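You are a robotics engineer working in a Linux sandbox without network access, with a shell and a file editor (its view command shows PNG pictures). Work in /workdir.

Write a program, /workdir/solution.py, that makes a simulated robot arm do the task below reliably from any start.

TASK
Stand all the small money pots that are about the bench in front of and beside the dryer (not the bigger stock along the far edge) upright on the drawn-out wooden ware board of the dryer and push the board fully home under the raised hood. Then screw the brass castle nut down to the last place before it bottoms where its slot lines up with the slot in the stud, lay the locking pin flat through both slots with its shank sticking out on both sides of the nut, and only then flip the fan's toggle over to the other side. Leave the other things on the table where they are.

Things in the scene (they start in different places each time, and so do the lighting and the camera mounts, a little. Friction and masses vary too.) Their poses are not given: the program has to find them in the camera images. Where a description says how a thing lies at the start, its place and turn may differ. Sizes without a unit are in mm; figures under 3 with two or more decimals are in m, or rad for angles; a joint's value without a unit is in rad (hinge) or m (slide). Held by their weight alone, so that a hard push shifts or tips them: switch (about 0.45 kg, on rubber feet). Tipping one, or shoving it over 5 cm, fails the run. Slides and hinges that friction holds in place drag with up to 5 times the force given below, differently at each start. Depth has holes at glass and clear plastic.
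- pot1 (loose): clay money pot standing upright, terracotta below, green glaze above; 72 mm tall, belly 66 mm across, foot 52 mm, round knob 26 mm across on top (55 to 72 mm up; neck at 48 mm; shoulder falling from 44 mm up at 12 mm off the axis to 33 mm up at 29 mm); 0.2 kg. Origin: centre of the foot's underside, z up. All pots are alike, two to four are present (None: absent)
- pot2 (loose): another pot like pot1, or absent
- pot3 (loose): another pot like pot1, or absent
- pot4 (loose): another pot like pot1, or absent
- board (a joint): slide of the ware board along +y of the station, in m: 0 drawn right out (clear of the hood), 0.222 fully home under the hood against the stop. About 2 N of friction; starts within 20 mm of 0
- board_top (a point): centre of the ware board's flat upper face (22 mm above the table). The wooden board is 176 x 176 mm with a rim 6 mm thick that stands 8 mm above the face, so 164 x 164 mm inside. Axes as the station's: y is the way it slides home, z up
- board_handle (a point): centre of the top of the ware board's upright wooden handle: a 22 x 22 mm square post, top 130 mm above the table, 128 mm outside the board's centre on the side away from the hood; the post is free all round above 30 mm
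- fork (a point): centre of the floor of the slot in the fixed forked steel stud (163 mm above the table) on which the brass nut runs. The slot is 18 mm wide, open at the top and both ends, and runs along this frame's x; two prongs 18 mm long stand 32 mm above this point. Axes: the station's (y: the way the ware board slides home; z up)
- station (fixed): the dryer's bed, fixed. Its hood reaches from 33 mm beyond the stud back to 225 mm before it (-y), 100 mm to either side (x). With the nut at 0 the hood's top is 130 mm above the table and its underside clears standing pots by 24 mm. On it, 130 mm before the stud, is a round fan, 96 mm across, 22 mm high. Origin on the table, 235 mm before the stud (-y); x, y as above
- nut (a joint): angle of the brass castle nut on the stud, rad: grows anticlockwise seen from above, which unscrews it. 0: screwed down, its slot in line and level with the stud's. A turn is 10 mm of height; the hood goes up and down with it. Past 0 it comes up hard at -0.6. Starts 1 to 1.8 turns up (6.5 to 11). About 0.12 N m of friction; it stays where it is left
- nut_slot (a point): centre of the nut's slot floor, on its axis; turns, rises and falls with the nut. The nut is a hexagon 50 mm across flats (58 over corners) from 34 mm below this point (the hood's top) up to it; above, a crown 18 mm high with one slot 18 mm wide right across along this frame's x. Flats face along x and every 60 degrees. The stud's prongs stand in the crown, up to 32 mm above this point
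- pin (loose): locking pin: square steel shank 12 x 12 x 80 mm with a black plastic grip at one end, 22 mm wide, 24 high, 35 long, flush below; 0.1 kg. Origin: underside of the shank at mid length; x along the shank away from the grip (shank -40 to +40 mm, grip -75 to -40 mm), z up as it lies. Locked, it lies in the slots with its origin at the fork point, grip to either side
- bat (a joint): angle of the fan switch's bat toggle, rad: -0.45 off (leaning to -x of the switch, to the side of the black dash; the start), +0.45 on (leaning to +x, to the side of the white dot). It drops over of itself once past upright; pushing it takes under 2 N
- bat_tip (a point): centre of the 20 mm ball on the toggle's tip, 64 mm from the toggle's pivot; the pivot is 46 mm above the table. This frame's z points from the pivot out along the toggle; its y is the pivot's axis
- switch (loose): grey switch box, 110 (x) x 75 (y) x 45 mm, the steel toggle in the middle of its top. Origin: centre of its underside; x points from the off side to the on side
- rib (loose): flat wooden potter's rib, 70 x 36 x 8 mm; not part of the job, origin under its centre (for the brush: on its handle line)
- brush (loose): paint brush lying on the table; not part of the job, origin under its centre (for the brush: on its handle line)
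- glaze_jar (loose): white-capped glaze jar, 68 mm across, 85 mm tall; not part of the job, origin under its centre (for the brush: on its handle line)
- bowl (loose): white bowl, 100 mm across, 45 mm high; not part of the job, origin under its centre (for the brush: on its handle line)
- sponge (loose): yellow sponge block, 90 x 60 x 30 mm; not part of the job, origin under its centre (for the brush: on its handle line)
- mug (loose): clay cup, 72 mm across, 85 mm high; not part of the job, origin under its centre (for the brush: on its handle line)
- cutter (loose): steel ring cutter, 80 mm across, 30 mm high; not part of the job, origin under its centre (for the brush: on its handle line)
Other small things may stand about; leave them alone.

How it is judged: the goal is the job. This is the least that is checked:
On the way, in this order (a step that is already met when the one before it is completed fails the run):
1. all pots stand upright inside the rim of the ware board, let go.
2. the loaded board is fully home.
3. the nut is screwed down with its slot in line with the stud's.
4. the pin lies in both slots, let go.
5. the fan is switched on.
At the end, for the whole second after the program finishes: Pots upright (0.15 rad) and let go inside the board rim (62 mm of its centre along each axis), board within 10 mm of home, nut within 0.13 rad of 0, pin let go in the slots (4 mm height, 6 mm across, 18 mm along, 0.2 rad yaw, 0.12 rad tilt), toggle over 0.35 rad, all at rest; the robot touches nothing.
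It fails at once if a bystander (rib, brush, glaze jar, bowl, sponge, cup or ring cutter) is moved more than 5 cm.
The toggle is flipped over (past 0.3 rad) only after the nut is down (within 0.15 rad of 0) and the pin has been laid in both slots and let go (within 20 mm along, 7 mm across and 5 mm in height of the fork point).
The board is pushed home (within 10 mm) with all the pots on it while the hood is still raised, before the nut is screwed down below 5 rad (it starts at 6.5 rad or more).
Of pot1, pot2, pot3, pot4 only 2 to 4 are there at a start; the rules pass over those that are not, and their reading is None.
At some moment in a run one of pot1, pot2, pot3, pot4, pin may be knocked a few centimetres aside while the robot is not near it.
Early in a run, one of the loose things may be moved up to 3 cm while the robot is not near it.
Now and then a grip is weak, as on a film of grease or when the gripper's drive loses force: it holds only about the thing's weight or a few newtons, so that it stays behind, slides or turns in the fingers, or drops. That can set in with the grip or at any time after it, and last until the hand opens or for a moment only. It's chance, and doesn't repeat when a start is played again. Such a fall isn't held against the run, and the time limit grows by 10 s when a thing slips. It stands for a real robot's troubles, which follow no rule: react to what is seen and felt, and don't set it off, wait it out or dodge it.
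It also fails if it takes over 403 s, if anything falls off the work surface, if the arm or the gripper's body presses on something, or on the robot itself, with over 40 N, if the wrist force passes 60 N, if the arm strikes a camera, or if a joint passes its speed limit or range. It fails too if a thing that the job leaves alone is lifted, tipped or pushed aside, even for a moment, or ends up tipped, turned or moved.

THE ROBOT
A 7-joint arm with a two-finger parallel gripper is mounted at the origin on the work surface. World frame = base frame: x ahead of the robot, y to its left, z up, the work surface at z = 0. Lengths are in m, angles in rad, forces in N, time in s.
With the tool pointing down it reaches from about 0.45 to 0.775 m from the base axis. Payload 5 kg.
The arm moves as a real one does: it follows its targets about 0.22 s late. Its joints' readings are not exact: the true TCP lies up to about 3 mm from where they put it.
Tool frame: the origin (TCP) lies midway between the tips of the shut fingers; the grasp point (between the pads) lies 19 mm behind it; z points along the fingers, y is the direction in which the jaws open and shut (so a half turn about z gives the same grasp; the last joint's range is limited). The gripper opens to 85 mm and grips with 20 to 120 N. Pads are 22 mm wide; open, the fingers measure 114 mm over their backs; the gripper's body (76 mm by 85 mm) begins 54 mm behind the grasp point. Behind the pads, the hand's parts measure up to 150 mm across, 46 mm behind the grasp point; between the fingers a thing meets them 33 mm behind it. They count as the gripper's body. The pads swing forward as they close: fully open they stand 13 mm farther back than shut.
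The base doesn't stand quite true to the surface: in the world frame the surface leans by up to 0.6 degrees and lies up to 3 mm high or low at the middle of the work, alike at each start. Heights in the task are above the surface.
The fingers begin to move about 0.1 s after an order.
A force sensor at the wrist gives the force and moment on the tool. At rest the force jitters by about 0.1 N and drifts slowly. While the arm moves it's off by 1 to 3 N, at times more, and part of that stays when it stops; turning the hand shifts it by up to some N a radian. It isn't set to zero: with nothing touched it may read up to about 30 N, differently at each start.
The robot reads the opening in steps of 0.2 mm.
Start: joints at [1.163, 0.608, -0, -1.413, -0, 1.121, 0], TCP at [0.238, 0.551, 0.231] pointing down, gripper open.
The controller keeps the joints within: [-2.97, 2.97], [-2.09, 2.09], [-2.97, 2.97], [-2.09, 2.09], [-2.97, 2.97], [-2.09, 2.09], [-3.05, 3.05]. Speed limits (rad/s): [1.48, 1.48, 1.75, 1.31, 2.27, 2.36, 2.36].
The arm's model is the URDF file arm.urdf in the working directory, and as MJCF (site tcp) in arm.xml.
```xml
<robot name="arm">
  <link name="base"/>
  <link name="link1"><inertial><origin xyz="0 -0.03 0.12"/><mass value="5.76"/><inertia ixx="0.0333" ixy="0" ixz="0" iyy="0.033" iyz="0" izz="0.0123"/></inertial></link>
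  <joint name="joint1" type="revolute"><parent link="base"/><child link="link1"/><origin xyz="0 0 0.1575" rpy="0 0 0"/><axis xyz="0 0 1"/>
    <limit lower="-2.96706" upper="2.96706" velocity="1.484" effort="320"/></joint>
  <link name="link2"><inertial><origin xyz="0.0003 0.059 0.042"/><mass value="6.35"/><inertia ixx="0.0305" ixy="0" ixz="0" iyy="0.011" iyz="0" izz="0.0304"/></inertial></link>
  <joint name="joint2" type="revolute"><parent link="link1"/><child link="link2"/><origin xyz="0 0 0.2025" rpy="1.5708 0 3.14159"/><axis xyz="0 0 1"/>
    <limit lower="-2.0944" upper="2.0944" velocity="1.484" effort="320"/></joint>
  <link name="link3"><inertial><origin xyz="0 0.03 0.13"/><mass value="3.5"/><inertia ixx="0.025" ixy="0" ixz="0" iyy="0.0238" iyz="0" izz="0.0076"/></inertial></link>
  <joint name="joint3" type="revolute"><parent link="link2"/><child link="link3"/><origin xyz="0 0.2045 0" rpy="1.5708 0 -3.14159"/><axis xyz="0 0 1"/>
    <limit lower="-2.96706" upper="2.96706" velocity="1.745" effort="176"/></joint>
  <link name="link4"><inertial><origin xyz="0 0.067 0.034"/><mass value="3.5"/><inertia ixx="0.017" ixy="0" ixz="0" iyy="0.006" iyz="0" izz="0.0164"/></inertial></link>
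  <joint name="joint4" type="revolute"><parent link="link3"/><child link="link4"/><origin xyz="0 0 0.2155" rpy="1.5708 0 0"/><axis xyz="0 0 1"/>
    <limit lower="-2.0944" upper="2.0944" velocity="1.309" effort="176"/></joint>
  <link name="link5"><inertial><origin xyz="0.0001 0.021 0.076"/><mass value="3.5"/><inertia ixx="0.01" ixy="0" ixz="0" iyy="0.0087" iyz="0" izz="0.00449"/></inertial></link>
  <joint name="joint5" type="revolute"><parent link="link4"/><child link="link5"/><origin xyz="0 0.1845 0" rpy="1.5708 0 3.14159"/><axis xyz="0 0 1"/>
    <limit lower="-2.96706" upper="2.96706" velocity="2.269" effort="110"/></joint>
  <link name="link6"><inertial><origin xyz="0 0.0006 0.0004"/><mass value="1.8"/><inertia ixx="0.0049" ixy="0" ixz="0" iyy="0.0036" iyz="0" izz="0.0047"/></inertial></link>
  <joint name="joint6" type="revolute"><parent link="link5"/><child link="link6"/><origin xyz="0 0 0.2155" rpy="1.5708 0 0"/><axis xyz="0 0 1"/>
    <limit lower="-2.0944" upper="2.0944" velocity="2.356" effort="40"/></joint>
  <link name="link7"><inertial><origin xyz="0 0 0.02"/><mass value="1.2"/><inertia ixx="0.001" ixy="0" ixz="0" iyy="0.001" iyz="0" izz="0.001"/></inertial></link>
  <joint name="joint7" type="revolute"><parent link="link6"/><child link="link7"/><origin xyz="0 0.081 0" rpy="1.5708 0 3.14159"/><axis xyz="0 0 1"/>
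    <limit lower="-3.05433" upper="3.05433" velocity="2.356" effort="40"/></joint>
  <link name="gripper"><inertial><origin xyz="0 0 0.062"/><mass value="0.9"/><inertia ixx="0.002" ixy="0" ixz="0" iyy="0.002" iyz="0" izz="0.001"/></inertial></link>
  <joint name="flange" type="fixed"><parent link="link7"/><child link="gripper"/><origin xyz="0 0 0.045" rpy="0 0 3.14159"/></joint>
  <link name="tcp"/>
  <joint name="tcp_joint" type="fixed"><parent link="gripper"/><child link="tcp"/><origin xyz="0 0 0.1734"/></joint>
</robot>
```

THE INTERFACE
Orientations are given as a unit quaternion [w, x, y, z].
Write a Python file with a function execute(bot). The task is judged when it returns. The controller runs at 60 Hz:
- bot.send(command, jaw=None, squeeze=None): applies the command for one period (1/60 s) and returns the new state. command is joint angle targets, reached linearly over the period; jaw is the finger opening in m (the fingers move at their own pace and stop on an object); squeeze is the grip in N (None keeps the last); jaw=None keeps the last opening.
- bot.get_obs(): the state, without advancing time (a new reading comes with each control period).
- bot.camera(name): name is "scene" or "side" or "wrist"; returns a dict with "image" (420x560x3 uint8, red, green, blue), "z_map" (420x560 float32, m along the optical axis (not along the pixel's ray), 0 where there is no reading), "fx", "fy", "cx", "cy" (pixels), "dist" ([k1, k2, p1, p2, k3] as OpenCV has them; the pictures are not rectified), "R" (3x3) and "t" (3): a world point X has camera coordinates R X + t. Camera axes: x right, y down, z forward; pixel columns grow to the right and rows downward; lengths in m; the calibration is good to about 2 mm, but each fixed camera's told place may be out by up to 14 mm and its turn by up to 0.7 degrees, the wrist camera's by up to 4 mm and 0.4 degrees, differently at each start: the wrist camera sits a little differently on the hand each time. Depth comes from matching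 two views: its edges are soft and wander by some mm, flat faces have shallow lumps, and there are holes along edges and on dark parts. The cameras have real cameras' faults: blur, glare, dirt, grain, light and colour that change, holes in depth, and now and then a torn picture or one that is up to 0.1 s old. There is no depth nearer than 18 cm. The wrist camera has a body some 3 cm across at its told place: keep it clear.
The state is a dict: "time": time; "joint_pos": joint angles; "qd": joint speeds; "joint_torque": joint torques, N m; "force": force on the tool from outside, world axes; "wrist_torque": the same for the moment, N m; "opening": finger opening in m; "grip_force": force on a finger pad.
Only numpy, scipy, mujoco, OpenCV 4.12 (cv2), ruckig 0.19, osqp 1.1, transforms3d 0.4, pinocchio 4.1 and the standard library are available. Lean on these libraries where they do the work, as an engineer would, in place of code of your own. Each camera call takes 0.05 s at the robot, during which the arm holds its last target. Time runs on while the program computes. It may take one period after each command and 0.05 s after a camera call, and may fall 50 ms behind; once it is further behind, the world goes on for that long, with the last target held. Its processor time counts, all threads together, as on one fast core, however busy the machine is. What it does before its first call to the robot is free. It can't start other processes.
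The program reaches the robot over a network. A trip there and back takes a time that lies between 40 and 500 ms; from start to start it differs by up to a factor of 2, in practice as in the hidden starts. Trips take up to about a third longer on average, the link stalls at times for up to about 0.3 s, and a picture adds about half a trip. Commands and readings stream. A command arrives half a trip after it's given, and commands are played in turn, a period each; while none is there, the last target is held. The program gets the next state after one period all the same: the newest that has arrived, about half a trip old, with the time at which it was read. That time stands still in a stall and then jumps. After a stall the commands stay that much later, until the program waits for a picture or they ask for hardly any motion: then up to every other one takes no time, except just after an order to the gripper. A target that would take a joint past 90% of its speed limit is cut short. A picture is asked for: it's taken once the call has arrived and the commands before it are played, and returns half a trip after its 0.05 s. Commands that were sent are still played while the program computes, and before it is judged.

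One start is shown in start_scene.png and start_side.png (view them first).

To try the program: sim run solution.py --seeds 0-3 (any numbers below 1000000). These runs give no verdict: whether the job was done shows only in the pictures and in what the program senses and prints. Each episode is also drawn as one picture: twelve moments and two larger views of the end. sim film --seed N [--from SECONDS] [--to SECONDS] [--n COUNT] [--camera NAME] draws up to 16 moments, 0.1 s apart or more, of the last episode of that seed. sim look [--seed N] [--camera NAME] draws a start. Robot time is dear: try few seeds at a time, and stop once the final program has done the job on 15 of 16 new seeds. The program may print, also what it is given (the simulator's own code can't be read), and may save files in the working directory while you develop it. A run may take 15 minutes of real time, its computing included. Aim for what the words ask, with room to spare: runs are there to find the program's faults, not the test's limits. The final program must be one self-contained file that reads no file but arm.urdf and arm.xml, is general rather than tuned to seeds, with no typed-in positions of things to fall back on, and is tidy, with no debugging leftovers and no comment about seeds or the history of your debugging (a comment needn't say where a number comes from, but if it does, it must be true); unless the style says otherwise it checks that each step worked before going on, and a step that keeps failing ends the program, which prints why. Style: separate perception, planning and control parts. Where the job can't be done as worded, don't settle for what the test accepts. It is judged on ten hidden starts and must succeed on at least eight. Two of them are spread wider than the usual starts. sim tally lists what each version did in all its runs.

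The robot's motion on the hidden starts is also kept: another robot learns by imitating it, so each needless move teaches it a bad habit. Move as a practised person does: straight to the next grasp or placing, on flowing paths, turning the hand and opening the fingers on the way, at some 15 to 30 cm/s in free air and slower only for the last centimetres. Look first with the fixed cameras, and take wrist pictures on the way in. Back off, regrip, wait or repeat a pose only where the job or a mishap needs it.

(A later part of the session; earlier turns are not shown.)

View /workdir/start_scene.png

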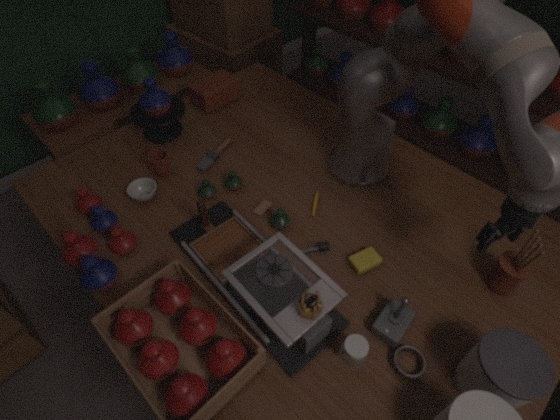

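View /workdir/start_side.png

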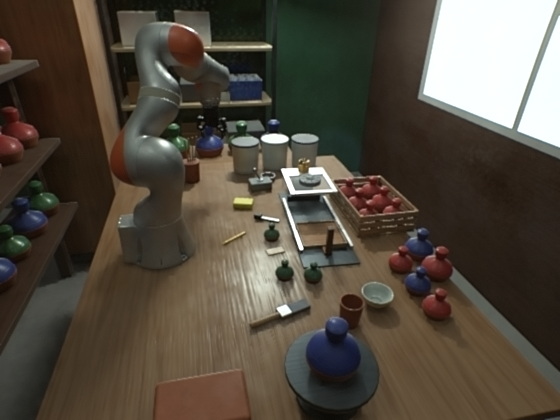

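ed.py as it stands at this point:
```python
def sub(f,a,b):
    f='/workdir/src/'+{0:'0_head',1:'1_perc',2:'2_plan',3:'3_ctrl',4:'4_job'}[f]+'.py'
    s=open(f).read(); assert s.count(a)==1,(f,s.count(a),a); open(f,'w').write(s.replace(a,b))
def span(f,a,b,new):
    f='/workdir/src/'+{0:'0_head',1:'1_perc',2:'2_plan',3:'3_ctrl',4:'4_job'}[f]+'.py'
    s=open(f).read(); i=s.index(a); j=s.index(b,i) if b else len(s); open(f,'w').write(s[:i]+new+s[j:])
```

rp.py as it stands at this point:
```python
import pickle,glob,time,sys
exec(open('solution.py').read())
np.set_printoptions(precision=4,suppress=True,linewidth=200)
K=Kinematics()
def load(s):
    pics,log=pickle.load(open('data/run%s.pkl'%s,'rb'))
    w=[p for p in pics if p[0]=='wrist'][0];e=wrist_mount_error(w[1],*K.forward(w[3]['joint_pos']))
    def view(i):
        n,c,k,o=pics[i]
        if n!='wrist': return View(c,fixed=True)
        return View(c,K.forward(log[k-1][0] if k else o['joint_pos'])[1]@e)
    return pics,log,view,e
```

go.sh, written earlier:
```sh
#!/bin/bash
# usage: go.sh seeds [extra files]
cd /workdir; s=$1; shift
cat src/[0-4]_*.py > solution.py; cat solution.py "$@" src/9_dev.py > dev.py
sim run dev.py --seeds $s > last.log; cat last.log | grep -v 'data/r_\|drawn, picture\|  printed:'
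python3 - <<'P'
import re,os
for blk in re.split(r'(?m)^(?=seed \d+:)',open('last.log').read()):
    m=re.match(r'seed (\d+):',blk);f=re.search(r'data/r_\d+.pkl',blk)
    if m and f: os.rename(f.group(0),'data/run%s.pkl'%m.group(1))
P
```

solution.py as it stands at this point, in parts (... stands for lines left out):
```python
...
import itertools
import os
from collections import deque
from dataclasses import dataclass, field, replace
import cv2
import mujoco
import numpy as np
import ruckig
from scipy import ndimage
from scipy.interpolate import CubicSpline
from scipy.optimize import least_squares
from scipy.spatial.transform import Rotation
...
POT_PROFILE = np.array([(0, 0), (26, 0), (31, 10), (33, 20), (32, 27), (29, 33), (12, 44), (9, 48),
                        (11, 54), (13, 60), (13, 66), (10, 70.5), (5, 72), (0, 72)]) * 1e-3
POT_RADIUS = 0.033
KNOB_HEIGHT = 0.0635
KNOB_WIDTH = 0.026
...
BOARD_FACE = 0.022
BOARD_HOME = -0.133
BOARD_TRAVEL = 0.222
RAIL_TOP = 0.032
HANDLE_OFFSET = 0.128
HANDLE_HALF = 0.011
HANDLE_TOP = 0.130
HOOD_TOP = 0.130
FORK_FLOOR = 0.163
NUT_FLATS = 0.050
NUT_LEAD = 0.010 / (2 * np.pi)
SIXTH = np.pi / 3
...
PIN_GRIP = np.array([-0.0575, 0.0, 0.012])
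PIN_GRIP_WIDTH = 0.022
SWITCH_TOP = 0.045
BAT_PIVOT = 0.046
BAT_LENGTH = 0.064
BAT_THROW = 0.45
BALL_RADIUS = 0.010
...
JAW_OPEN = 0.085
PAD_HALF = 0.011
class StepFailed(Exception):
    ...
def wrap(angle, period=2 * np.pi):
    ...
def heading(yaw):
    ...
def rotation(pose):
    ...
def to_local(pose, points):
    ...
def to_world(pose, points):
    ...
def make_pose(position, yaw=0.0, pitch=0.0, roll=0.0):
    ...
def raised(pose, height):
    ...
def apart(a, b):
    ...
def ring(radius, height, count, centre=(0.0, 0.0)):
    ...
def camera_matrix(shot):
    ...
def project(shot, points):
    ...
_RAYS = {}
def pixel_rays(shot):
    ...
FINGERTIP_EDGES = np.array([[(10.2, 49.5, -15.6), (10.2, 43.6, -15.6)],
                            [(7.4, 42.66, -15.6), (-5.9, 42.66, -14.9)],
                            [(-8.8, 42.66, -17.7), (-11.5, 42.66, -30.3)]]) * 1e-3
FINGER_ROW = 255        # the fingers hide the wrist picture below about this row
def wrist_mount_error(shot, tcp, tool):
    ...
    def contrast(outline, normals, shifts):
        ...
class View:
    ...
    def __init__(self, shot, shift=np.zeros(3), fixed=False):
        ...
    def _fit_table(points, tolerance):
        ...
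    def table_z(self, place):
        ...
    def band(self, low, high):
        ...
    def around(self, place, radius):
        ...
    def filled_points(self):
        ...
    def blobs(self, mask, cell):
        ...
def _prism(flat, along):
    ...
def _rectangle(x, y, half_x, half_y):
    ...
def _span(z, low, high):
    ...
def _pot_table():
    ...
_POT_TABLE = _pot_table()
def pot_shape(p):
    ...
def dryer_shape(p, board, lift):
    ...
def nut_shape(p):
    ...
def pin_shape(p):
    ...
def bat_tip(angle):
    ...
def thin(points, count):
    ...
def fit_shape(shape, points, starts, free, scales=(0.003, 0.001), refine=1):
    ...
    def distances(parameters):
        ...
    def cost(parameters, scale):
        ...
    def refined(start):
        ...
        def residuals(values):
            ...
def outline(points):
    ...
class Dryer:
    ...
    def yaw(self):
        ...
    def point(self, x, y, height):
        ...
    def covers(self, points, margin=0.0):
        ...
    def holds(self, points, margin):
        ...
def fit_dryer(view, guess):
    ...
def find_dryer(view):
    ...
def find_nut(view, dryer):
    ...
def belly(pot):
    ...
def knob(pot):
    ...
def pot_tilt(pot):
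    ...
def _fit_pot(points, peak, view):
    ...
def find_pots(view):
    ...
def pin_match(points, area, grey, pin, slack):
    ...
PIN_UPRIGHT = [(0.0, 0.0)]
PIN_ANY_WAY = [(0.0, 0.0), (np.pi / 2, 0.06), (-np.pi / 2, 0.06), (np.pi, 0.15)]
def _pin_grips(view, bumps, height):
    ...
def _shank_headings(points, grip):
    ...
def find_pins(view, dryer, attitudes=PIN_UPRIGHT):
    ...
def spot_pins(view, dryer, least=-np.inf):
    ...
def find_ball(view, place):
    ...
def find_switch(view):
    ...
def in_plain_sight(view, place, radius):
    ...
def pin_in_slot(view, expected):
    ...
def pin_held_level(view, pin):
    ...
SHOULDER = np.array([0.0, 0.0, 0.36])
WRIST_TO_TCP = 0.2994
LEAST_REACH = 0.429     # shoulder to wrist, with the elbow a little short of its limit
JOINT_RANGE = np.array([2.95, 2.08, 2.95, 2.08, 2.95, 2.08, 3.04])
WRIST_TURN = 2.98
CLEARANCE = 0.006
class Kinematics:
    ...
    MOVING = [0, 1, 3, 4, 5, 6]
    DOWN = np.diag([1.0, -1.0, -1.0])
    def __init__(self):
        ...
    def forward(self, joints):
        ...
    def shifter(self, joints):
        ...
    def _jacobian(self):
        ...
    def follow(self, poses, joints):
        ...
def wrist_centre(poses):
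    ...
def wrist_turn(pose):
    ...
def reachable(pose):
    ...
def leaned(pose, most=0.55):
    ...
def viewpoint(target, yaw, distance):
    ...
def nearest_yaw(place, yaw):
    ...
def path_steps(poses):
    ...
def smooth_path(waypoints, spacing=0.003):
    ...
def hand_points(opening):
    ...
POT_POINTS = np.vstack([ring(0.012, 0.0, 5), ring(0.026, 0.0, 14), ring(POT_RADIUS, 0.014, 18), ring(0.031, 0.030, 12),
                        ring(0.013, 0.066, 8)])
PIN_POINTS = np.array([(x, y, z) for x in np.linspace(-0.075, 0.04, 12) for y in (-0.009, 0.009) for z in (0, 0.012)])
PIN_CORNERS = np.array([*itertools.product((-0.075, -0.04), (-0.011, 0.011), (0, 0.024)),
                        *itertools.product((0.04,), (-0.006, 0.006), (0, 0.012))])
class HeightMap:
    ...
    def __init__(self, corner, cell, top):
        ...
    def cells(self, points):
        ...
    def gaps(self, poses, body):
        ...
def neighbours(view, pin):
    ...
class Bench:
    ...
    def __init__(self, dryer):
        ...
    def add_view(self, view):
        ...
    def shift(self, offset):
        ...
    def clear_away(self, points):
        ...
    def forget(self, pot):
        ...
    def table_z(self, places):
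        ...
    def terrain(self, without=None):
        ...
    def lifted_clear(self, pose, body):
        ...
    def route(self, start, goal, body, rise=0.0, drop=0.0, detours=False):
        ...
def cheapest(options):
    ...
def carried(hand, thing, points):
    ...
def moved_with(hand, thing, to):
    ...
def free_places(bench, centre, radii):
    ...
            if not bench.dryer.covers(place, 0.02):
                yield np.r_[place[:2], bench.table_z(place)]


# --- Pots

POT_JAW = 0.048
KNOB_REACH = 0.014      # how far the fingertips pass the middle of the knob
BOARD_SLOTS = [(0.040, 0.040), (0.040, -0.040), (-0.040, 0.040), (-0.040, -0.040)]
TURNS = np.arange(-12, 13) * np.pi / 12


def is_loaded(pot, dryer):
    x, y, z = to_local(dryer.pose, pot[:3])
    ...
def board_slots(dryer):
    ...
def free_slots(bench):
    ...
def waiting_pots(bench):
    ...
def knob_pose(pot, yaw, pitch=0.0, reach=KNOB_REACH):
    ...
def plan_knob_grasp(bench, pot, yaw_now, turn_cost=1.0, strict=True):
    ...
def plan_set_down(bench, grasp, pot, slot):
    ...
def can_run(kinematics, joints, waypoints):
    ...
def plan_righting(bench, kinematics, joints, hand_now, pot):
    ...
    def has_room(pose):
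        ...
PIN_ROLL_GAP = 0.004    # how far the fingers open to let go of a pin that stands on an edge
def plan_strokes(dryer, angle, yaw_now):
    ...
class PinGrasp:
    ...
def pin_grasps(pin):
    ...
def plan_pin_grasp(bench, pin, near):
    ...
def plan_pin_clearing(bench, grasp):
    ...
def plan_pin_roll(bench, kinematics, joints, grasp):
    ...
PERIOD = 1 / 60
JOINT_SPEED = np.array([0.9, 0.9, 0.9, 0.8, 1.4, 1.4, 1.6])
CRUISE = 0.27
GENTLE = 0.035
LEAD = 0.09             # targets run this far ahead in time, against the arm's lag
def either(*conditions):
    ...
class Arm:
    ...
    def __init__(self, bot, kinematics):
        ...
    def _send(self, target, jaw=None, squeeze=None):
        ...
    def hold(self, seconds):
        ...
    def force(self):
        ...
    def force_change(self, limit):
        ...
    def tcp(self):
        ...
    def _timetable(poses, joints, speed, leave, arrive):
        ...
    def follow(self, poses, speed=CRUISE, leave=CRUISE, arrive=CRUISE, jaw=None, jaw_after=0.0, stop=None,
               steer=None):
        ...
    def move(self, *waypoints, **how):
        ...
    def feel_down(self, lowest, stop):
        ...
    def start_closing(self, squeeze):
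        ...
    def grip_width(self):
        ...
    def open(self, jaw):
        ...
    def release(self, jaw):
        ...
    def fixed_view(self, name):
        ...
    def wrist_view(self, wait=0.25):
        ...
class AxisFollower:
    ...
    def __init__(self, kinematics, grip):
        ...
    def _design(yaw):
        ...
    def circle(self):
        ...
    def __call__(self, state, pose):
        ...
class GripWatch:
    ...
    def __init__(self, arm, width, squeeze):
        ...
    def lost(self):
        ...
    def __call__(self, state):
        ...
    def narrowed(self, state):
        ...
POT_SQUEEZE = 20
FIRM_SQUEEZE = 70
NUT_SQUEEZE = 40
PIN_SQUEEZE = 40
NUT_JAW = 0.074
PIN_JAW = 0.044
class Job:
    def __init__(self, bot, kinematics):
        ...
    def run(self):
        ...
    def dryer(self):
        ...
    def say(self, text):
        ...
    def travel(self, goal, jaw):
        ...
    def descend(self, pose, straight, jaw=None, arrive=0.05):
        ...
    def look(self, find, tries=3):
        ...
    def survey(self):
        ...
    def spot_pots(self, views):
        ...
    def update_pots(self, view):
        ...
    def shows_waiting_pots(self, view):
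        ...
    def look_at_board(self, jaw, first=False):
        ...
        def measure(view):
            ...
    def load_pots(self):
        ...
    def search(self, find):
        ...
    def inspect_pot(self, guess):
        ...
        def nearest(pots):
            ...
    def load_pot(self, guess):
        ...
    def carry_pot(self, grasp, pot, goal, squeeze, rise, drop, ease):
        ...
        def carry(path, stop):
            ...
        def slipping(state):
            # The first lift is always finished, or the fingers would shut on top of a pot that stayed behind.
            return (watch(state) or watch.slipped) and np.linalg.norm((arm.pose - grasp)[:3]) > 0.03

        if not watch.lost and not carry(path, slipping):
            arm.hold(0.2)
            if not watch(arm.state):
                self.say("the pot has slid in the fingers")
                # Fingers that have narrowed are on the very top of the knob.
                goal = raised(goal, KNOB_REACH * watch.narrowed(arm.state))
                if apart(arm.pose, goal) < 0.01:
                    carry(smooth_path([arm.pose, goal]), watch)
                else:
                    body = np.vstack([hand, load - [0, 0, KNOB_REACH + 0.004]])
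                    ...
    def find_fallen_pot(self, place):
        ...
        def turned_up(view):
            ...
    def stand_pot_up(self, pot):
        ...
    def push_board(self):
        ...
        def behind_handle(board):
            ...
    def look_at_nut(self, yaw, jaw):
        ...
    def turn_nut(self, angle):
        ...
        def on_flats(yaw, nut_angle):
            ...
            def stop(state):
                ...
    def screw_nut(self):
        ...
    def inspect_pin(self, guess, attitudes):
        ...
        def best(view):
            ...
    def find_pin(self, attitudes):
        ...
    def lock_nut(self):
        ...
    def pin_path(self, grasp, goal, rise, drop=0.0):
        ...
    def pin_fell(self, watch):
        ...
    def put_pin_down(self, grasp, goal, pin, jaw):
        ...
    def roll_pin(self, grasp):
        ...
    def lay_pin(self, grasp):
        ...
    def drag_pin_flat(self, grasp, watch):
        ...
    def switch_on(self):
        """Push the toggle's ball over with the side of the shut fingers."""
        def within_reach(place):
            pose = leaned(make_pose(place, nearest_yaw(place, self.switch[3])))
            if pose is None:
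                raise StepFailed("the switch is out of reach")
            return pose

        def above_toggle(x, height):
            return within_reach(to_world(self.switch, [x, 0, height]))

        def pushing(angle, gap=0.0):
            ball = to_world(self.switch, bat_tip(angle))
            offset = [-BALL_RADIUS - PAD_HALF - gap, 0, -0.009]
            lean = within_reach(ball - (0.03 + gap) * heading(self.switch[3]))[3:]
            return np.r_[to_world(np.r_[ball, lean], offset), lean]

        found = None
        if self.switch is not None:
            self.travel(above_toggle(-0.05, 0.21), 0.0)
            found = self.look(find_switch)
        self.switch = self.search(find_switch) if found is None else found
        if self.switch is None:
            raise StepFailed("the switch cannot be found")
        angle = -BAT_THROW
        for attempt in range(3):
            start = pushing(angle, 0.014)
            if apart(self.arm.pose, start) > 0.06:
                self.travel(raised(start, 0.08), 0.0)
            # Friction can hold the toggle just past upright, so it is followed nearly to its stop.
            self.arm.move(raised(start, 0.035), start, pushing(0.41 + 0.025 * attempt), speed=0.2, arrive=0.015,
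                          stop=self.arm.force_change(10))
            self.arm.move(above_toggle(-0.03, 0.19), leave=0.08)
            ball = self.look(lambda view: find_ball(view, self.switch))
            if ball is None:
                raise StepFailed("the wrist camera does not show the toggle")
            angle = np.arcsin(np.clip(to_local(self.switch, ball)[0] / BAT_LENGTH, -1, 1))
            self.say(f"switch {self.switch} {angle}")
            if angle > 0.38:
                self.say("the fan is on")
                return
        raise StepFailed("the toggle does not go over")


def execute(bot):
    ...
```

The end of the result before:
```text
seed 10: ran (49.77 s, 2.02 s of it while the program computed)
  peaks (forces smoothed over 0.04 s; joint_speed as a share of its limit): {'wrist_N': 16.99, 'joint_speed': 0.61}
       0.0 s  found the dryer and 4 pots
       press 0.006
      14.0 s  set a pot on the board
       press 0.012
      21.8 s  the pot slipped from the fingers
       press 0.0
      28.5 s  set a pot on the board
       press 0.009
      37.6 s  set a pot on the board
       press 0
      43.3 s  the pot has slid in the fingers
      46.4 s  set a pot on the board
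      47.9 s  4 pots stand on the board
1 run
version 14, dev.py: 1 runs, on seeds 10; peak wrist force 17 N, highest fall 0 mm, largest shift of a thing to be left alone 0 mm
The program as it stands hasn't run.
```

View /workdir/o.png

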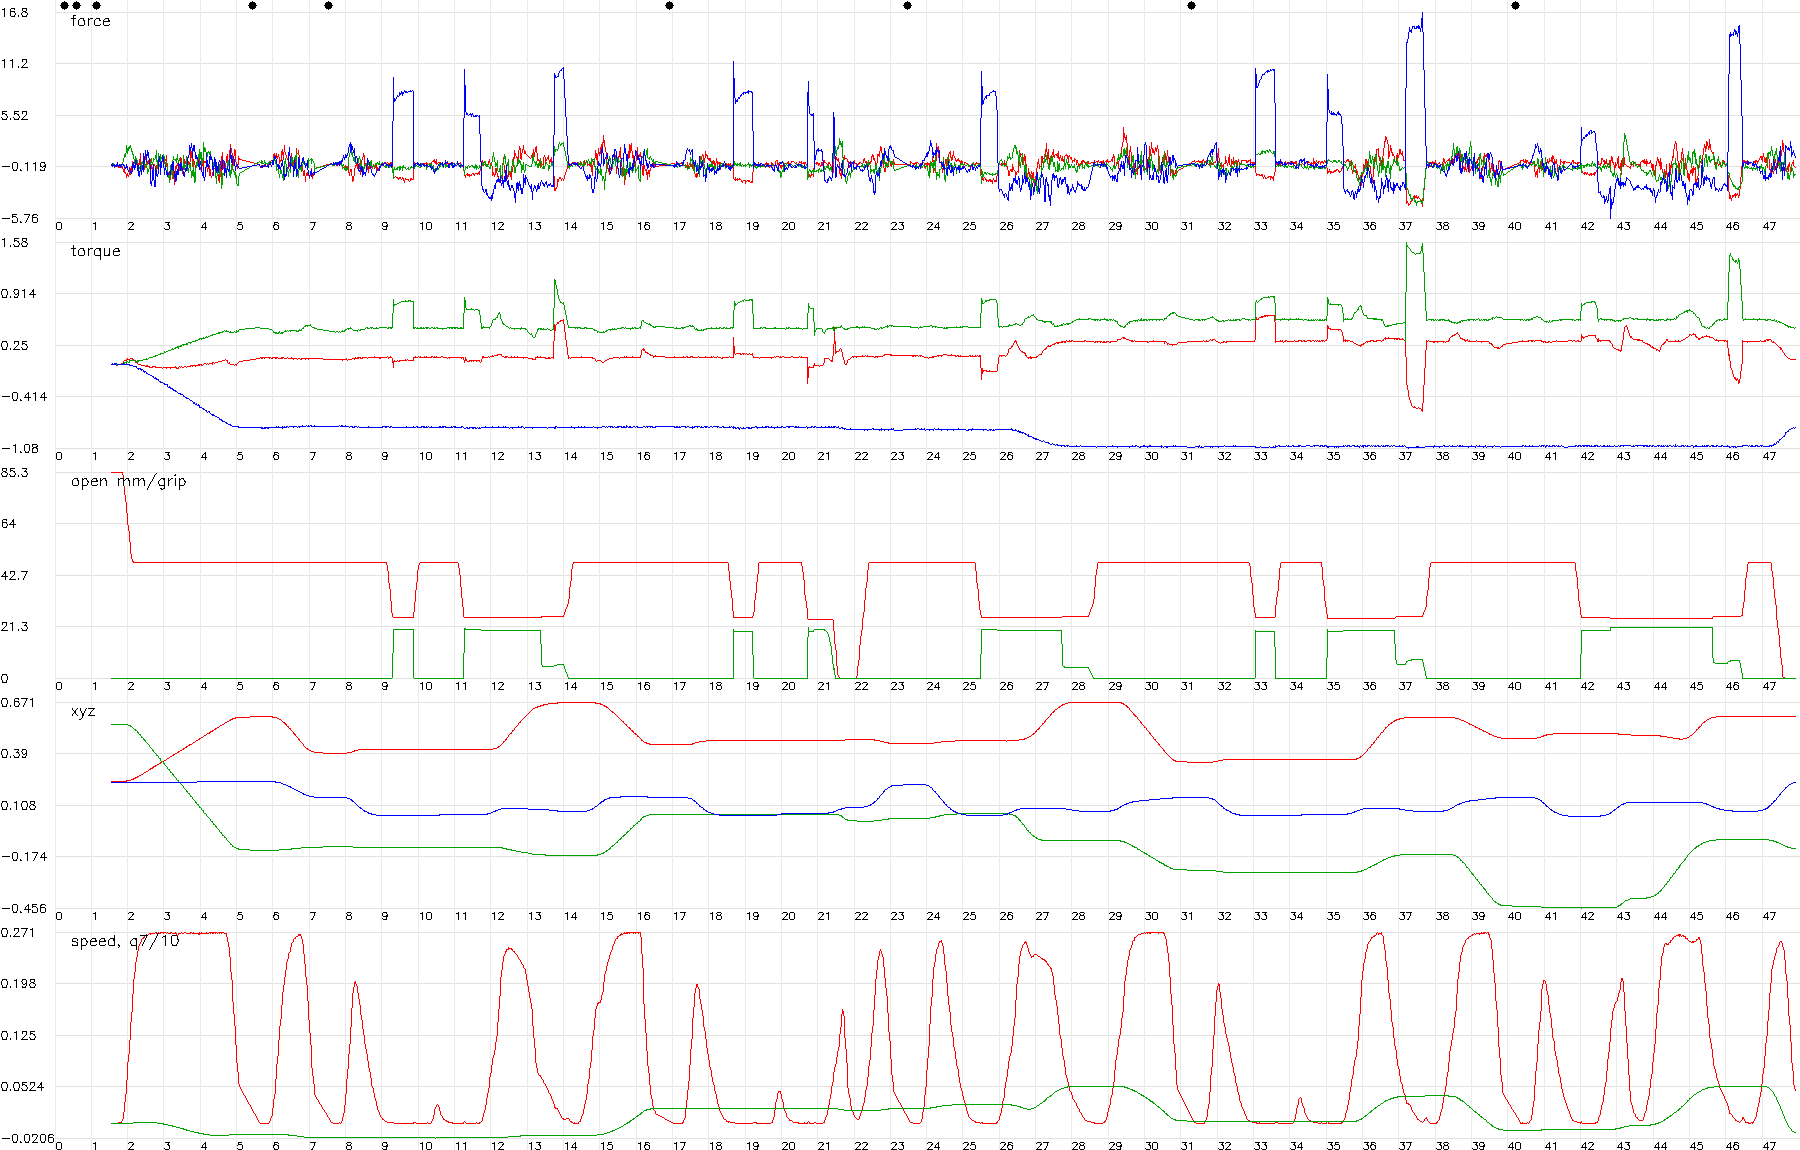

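```bash
cd /workdir && python3 - <<'E'
from ed import *
sub(2,'KNOB_REACH = 0.014 ','KNOB_REACH = 0.016 ')
sub(4,'goal = raised(goal, KNOB_REACH * watch','goal = raised(goal, 0.014 * watch')
sub(4,'load - [0, 0, KNOB_REACH + 0.004]','load - [0, 0, KNOB_REACH + 0.003]')
E
./go.sh 9,13-15 | grep -v 'stroke\|  nut \['
```

```text
seed 9: stopped at 69.96 s: the force at the wrist passed 60 N (69.96 s, 1.49 s of it while the program computed)
  peaks (forces smoothed over 0.04 s; joint_speed as a share of its limit): {'wrist_N': 68.95, 'joint_speed': 0.68}
       0.0 s  found the dryer and 3 pots
      11.4 s  set a pot on the board
      18.6 s  set a pot on the board
      26.6 s  set a pot on the board
      28.9 s  3 pots stand on the board
      37.3 s  the board is home -0.0012
      54.8 s  the nut is down with its slot in line
      58.4 s  pin [0.3725 0.2484 0.0054 0.6558 0.     0.    ] [0.3271 0.2106 0.0133 0.6558 0.36   0.    ] 0.0335 True
      66.7 s  laid (array([-0.0072,  1.5047, -1.2506]), array([ 0.0468, -0.0007,  0.    ])) slip False
      66.7 s  the pin lies in both slots
seed 13: ran (82.73 s, 2.01 s of it while the program computed)
  peaks (forces smoothed over 0.04 s; joint_speed as a share of its limit): {'wrist_N': 22.99, 'joint_speed': 0.68}
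       0.0 s  found the dryer and 4 pots
      11.2 s  set a pot on the board
      18.7 s  set a pot on the board
      25.8 s  set a pot on the board
      32.5 s  set a pot on the board
      34.0 s  4 pots stand on the board
      41.6 s  the board is home -0.0012
      63.0 s  the nut is down with its slot in line
      65.2 s  pin [0.4573 0.1125 0.0035 6.0557 0.     0.    ] [ 0.4009  0.1256  0.0082 -0.2275  0.06    0.    ] 0.044 True
      73.0 s  laid (array([ 0.0801, -0.9511, -1.3149]), array([ 0.0106, -0.0007,  0.    ])) slip False
      73.0 s  the pin lies in both slots
      78.0 s  switch [0.4337 0.4866 0.0082 5.9374 0.     0.    ] 0.16797678389801862
      81.1 s  switch [0.4337 0.4866 0.0082 5.9374 0.     0.    ] 0.6547802907543265
      81.1 s  the fan is on
seed 14: ran (61.08 s, 1.18 s of it while the program computed)
  peaks (forces smoothed over 0.04 s; joint_speed as a share of its limit): {'wrist_N': 26.63, 'joint_speed': 0.68}
       0.0 s  found the dryer and 2 pots
      11.5 s  set a pot on the board
      18.8 s  set a pot on the board
      20.8 s  2 pots stand on the board
      28.6 s  the board is home 0.0004
      44.1 s  the nut is down with its slot in line
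      46.3 s  pin [0.4409 0.1742 0.0021 6.2112 0.     0.    ] [ 0.3833  0.1783  0.0065 -0.0719  0.04    0.    ] 0.044 True
      54.2 s  laid (array([-0.2833,  0.2635, -1.4793]), array([ 0.0274, -0.0001,  0.    ])) slip False
      54.2 s  the pin lies in both slots
      59.3 s  switch [0.4908 0.4384 0.0049 6.0515 0.     0.    ] 0.44913946980499564
      59.3 s  the fan is on
seed 15: ran (82.23 s, 2.1 s of it while the program computed)
  peaks (forces smoothed over 0.04 s; joint_speed as a share of its limit): {'wrist_N': 25.55, 'joint_speed': 0.68}
       0.0 s  found the dryer and 4 pots
      11.7 s  set a pot on the board
      19.1 s  set a pot on the board
      26.2 s  set a pot on the board
      34.2 s  set a pot on the board
      35.7 s  4 pots stand on the board
      42.9 s  the board is home 0.0003
      64.7 s  the nut is down with its slot in line
      67.1 s  pin [0.4192 0.1495 0.0013 0.1991 0.     0.    ] [0.3618 0.138  0.0071 0.1991 0.16   0.    ] 0.044 True
      75.1 s  laid (array([ 1.4524, -0.3732, -1.82  ]), array([0.0097, 0.0008, 0.    ])) slip True
      75.1 s  the pin lies in both slots
      80.5 s  switch [0.4768 0.3639 0.0031 6.1478 0.     0.    ] 0.45682292463414703
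      80.5 s  the fan is on
4 run
version 15, dev.py: 4 runs, on seeds 9,13-15; peak wrist force 69 N, highest fall 46 mm, largest shift of a thing to be left alone 16 mm
The program as it stands hasn't run.
```

```bash
cd /workdir && python3 - <<'E'
from rp import *
ims=[]
for s in (9,13):
    pics,log,view,e=load(s)
    for i in range(len(pics)-4,len(pics)):
        n,c,k,o=pics[i];im=np.ascontiguousarray(c['image'][...,::-1]);cv2.putText(im,'%d %d %s %.1f'%(s,i,n,o['time']),(3,20),0,.7,(255,0,255),2);ims.append(im)
        v=view(i);sw=find_switch(v);print(s,i,sw, None if sw is None else find_ball(v,sw))
    print('scene',find_switch(view(0)))
    F0=log[0][2]['force']
    for q,j,o in (log[-110::6] if s==9 else log[-480:-150:8]):
        print('%.2f'%o['time'],K.forward(q)[0],K.forward(o['joint_pos'])[0],(o['force']-F0).round(1),'%.4f'%(o['opening']))
cv2.imwrite('o2.png',cv2.resize(np.vstack([np.hstack(ims[:4]),np.hstack(ims[4:])]),None,fx=.8,fy=.8))
E
sim film --seed 13 --from 74.5 --to 81 --n 16 --camera wrist;sim film --seed 9 --from 67 --to 70 --n 8 --camera scene
```

View /workdir/o2.png

```text
9 13 None None
9 14 [0.5039 0.4578 0.0078 0.1501 0.     0.    ] [0.4764 0.4537 0.1029]
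9 15 [0.503  0.4578 0.0073 0.172  0.     0.    ] [0.4756 0.453  0.1033]
9 16 [0.5041 0.4588 0.008  0.1624 0.     0.    ] [0.4766 0.4543 0.1033]
scene [0.4986 0.4505 0.     0.153  0.     0.    ]
67.68 [0.4719 0.421  0.2234] [0.5213 0.3375 0.2605] [-0.6 -0.5  0.3] 0.0002
67.78 [0.4605 0.4406 0.2147] [0.5106 0.3562 0.2523] [-0.7  0.   0.5] 0.0000
67.88 [0.4545 0.4514 0.21  ] [0.4988 0.3767 0.2432] [-0.2 -0.  -0.2] 0.0000
67.97 [0.4532 0.4539 0.209 ] [0.4878 0.3957 0.2349] [-1.6 -0.3  0.4] 0.0000
68.07 [0.4544 0.4519 0.2098] [0.477  0.4142 0.2267] [-1.  -0.2 -1. ] 0.0000
68.18 [0.4546 0.4516 0.21  ] [0.4655 0.4336 0.2181] [-2.1  0.6 -1.1] 0.0000
68.28 [0.4546 0.4516 0.21  ] [0.4593 0.4438 0.2135] [-1.3  0.9 -0.5] 0.0000
68.38 [0.4546 0.4516 0.21  ] [0.4565 0.4484 0.2114] [-0.6  0.2 -1.2] 0.0000
68.82 [0.4541 0.4514 0.207 ] [0.4547 0.4515 0.21  ] [-0.5 -0.7 -0.4] 0.0000
68.92 [0.4521 0.4509 0.1956] [0.4546 0.4515 0.21  ] [-0.8 -0.6 -0.2] 0.0000
69.03 [0.4488 0.4501 0.1771] [0.4546 0.4515 0.2099] [-0.5 -0.7  0. ] 0.0000
69.12 [0.4452 0.4492 0.1556] [0.4544 0.4515 0.2087] [-0.7 -0.8 -0.1] 0.0000
69.23 [0.4426 0.4486 0.1357] [0.4535 0.4513 0.2031] [-0.3 -1.5  1.1] 0.0000
69.33 [0.441  0.4483 0.1159] [0.4517 0.451  0.192 ] [-1.1 -1.9  0.2] 0.0000
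69.43 [0.4435 0.4488 0.1085] [0.449  0.4504 0.176 ] [-1.1 -0.5 -0.9] 0.0000
69.53 [0.457  0.451  0.1041] [0.4465 0.4499 0.1592] [-1.1 -0.3  0.2] 0.0000
69.63 [0.4763 0.454  0.1024] [0.444  0.4493 0.1389] [ 0.1 -0.4 -1.9] 0.0000
69.72 [0.4862 0.4558 0.103 ] [0.4437 0.4491 0.1253] [-2.3  0.9 -1.7] 0.0000
69.83 [0.4929 0.4569 0.1034] [0.4491 0.45   0.1144] [-3.5 -0.9 -2. ] 0.0000
13 13 None None
13 14 [0.4337 0.4866 0.0082 5.9374 0.     0.    ] [0.4075 0.4961 0.1034]
13 15 [0.4701 0.4739 0.008  5.9443 0.     0.    ] [0.4438 0.4832 0.1097]
13 16 [0.4443 0.4832 0.008  2.7918 0.     0.    ] [0.4704 0.4737 0.1035]
scene [0.4305 0.4868 0.     5.9016 0.     0.    ]
72.33 [0.5825 0.2385 0.2366] [0.5846 0.2385 0.1808] [ 0.3  0.2 -0.4] 0.0440
72.45 [0.5783 0.2387 0.2655] [0.5845 0.2385 0.1924] [ 0.5  1.1 -1.5] 0.0440
72.59 [0.5771 0.2388 0.2727] [0.5837 0.2386 0.217 ] [-0.2  0.4 -1. ] 0.0440
72.72 [0.5776 0.2388 0.2698] [0.5813 0.2388 0.2442] [0.2 0.2 0.9] 0.0440
72.86 [0.5776 0.2388 0.2697] [0.5791 0.2389 0.2612] [0.7 0.6 1.8] 0.0440
72.98 [0.5776 0.2388 0.2697] [0.5781 0.2389 0.267 ] [-0.   0.4  0.4] 0.0440
73.39 [0.5743 0.2436 0.2687] [0.5776 0.2388 0.2696] [ 0.2  0.6 -0.1] 0.0440
73.53 [0.56   0.2641 0.2641] [0.5776 0.2389 0.2697] [ 0.6 -0.1 -0.3] 0.0427
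73.66 [0.5383 0.2951 0.2573] [0.5754 0.2421 0.269 ] [ 0.9 -0.2  0.3] 0.0232
73.79 [0.5179 0.3247 0.2508] [0.5666 0.2551 0.2661] [ 1.2 -0.   0.9] 0.0032
73.92 [0.4979 0.3539 0.2444] [0.5511 0.278  0.2611] [1.7 1.  0.8] 0.0000
74.06 [0.4778 0.3831 0.2379] [0.5329 0.3047 0.2553] [ 2.  -0.1  0.1] 0.0000
74.19 [0.4577 0.4123 0.2315] [0.5136 0.333  0.2491] [0.6 0.6 0.5] 0.0000
74.33 [0.4376 0.4415 0.2251] [0.4938 0.3619 0.2428] [ 2.   0.1 -0.4] 0.0000
74.46 [0.4175 0.4707 0.2186] [0.4738 0.3909 0.2364] [ 0.9 -1.3  1.7] 0.0000
74.58 [0.3987 0.4981 0.2126] [0.4551 0.4182 0.2304] [ 1.1  0.6 -0.7] 0.0000
74.72 [0.3898 0.5116 0.2097] [0.4338 0.4492 0.2236] [ 0.8 -0.6  0.6] 0.0000
74.86 [0.39   0.5116 0.2097] [0.4145 0.477  0.2175] [ 0.4  1.3 -0.3] 0.0000
74.99 [0.3908 0.5104 0.21  ] [0.4002 0.4973 0.2129] [-0.1  2.3 -0.5] 0.0000
75.12 [0.3908 0.5104 0.21  ] [0.3936 0.5064 0.2109] [-0.9  2.1 -0.1] 0.0000
75.53 [0.3905 0.5103 0.2088] [0.3909 0.5102 0.21  ] [0.5 0.5 0.3] 0.0000
75.66 [0.3875 0.5098 0.1957] [0.3908 0.5103 0.21  ] [0.5 0.5 0.4] 0.0000
75.79 [0.3817 0.5088 0.1703] [0.3906 0.5104 0.2091] [0.8 0.4 1.1] 0.0000
75.92 [0.3764 0.508  0.1429] [0.3891 0.5102 0.2018] [ 0.7 -0.1  2.1] 0.0000
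76.06 [0.3733 0.5075 0.1166] [0.3853 0.5097 0.1847] [1.1 0.  0.6] 0.0000
76.18 [0.3794 0.5061 0.1069] [0.3809 0.5091 0.1628] [ 0.9 -0.6 -0.4] 0.0000
76.33 [0.4011 0.4982 0.1026] [0.3767 0.5085 0.1366] [-0.8  0.3 -0.8] 0.0000
76.46 [0.4165 0.4927 0.1032] [0.3779 0.5072 0.1192] [-2.   0.7 -0.5] 0.0000
76.59 [0.4245 0.4899 0.1037] [0.3896 0.5027 0.1094] [-13.    3.1  22. ] 0.0000
76.72 [0.425  0.4897 0.1037] [0.4047 0.4972 0.1054] [ 0.3  0.4 -0.1] 0.0000
76.86 [0.4241 0.4901 0.104 ] [0.4162 0.493  0.1042] [0.6 1.4 0.4] 0.0000
76.99 [0.4231 0.4904 0.109 ] [0.4218 0.4909 0.1038] [0.5 1.  0.3] 0.0000
77.12 [0.4206 0.4913 0.1217] [0.4234 0.4903 0.1041] [ 0.5  0.7 -0.3] 0.0000
77.26 [0.4155 0.493  0.1468] [0.4232 0.4903 0.107 ] [ 0.9  0.3 -0.5] 0.0000
77.39 [0.4082 0.4954 0.1829] [0.4217 0.4908 0.1158] [ 1.3  0.  -1. ] 0.0000
77.53 [0.4051 0.4968 0.1996] [0.4181 0.4922 0.1341] [ 1.   0.8 -1.1] 0.0000
77.65 [0.4052 0.4969 0.1997] [0.4133 0.4943 0.1597] [0.5 0.6 1. ] 0.0000
77.79 [0.4055 0.4968 0.1982] [0.4086 0.4961 0.1837] [0.5 1.7 1.6] 0.0000
77.92 [0.4055 0.4968 0.1982] [0.4065 0.4967 0.1939] [0.5 0.9 0.4] 0.0000
78.32 [0.4055 0.4968 0.1975] [0.4055 0.4968 0.1981] [ 0.4  0.5 -0.1] 0.0000
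78.45 [0.4066 0.4963 0.1861] [0.4055 0.4968 0.1982] [ 0.6  0.7 -0.1] 0.0000
78.58 [0.4089 0.4954 0.1613] [0.4056 0.4968 0.1976] [0.7 0.7 0.4] 0.0000
picture: /workdir/pics/part_5_13.png
picture: /workdir/pics/part_6_9.png
```

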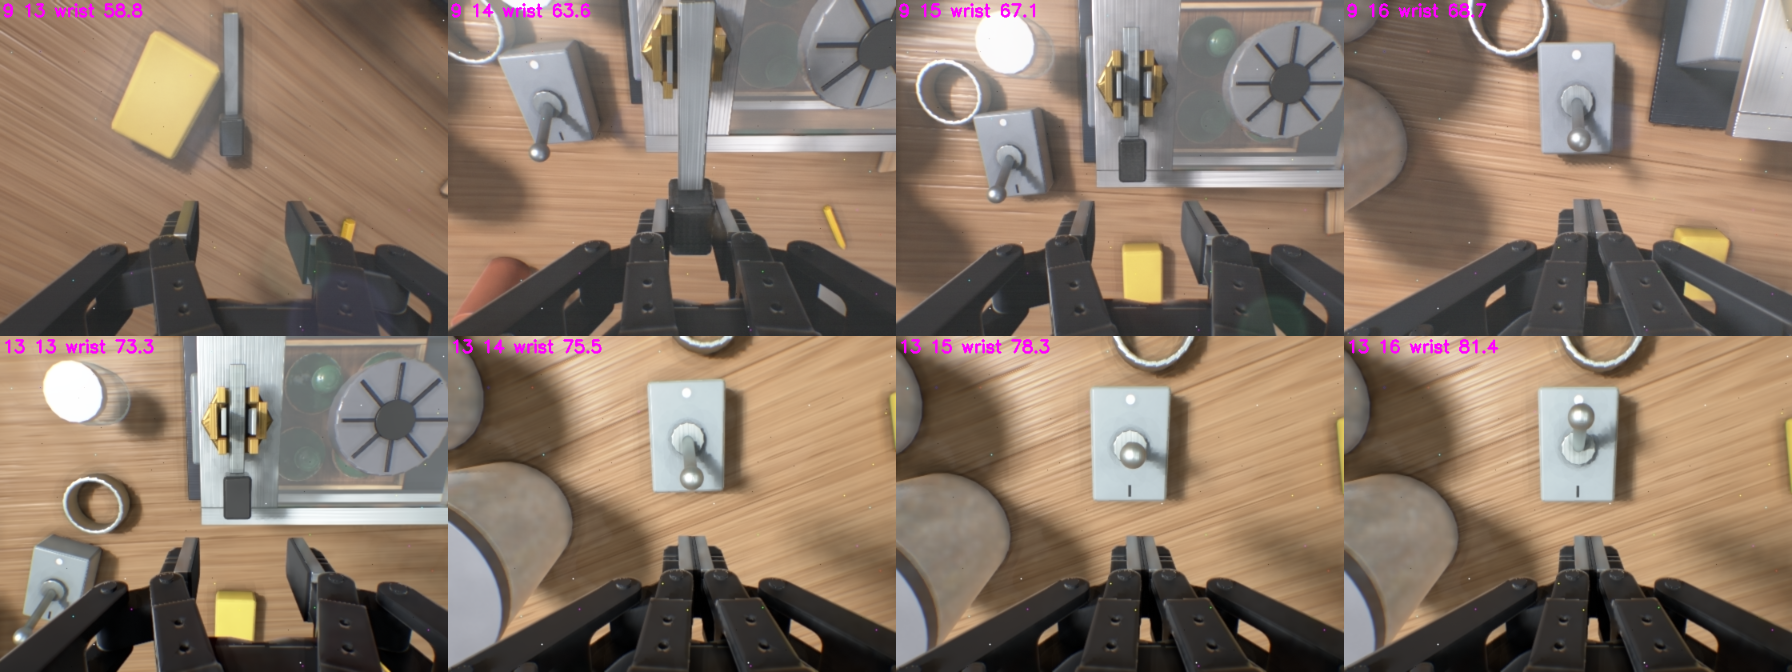

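```bash
cd /workdir && python3 - <<'E'
from ed import *
span(4,'        def pushing(angle','        found = None','''        def pushing(angle, depth, gap=0.0):
            ball = to_world(self.switch, bat_tip(angle))
            offset = [-BALL_RADIUS - PAD_HALF - gap, 0, -depth]
            lean = within_reach(ball - (0.03 + gap) * heading(self.switch[3]))[3:]
            return np.r_[to_world(np.r_[ball, lean], offset), lean]

''')
span(4,'            start = pushing(angle, 0.014)','            self.arm.move(above_toggle(-0.03','''            # The fingertips pass well below the ball before they push: from above they would jam the toggle.
            start = pushing(angle, depth=0.016, gap=0.012)
            if apart(self.arm.pose, start) > 0.06:
                self.travel(raised(start, 0.08), 0.0)
            if self.descend(start, 0.05, arrive=0.08):
                # Friction can hold the toggle just past upright, so it is followed nearly to its stop.
                self.arm.move(pushing(0.41 + 0.025 * attempt, depth=0.009), speed=0.1, leave=0.04, arrive=0.015,
                              stop=self.arm.force_change(10))
''')
E
ls -t pics | head; sim film --seed 9 --from 0 --to 69 --n 16 --camera scene
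```

```text
part_6_9.png
part_5_13.png
film_52_15.png
film_52_14.png
film_52_13.png
film_52_9.png
film_48_10.png
film_47_9.png
part_4_9.png
film_46_12.png
picture: /workdir/pics/part_7_9.png
```

View /workdir/pics/part_7_9.png

View /workdir/pics/film_52_15.png

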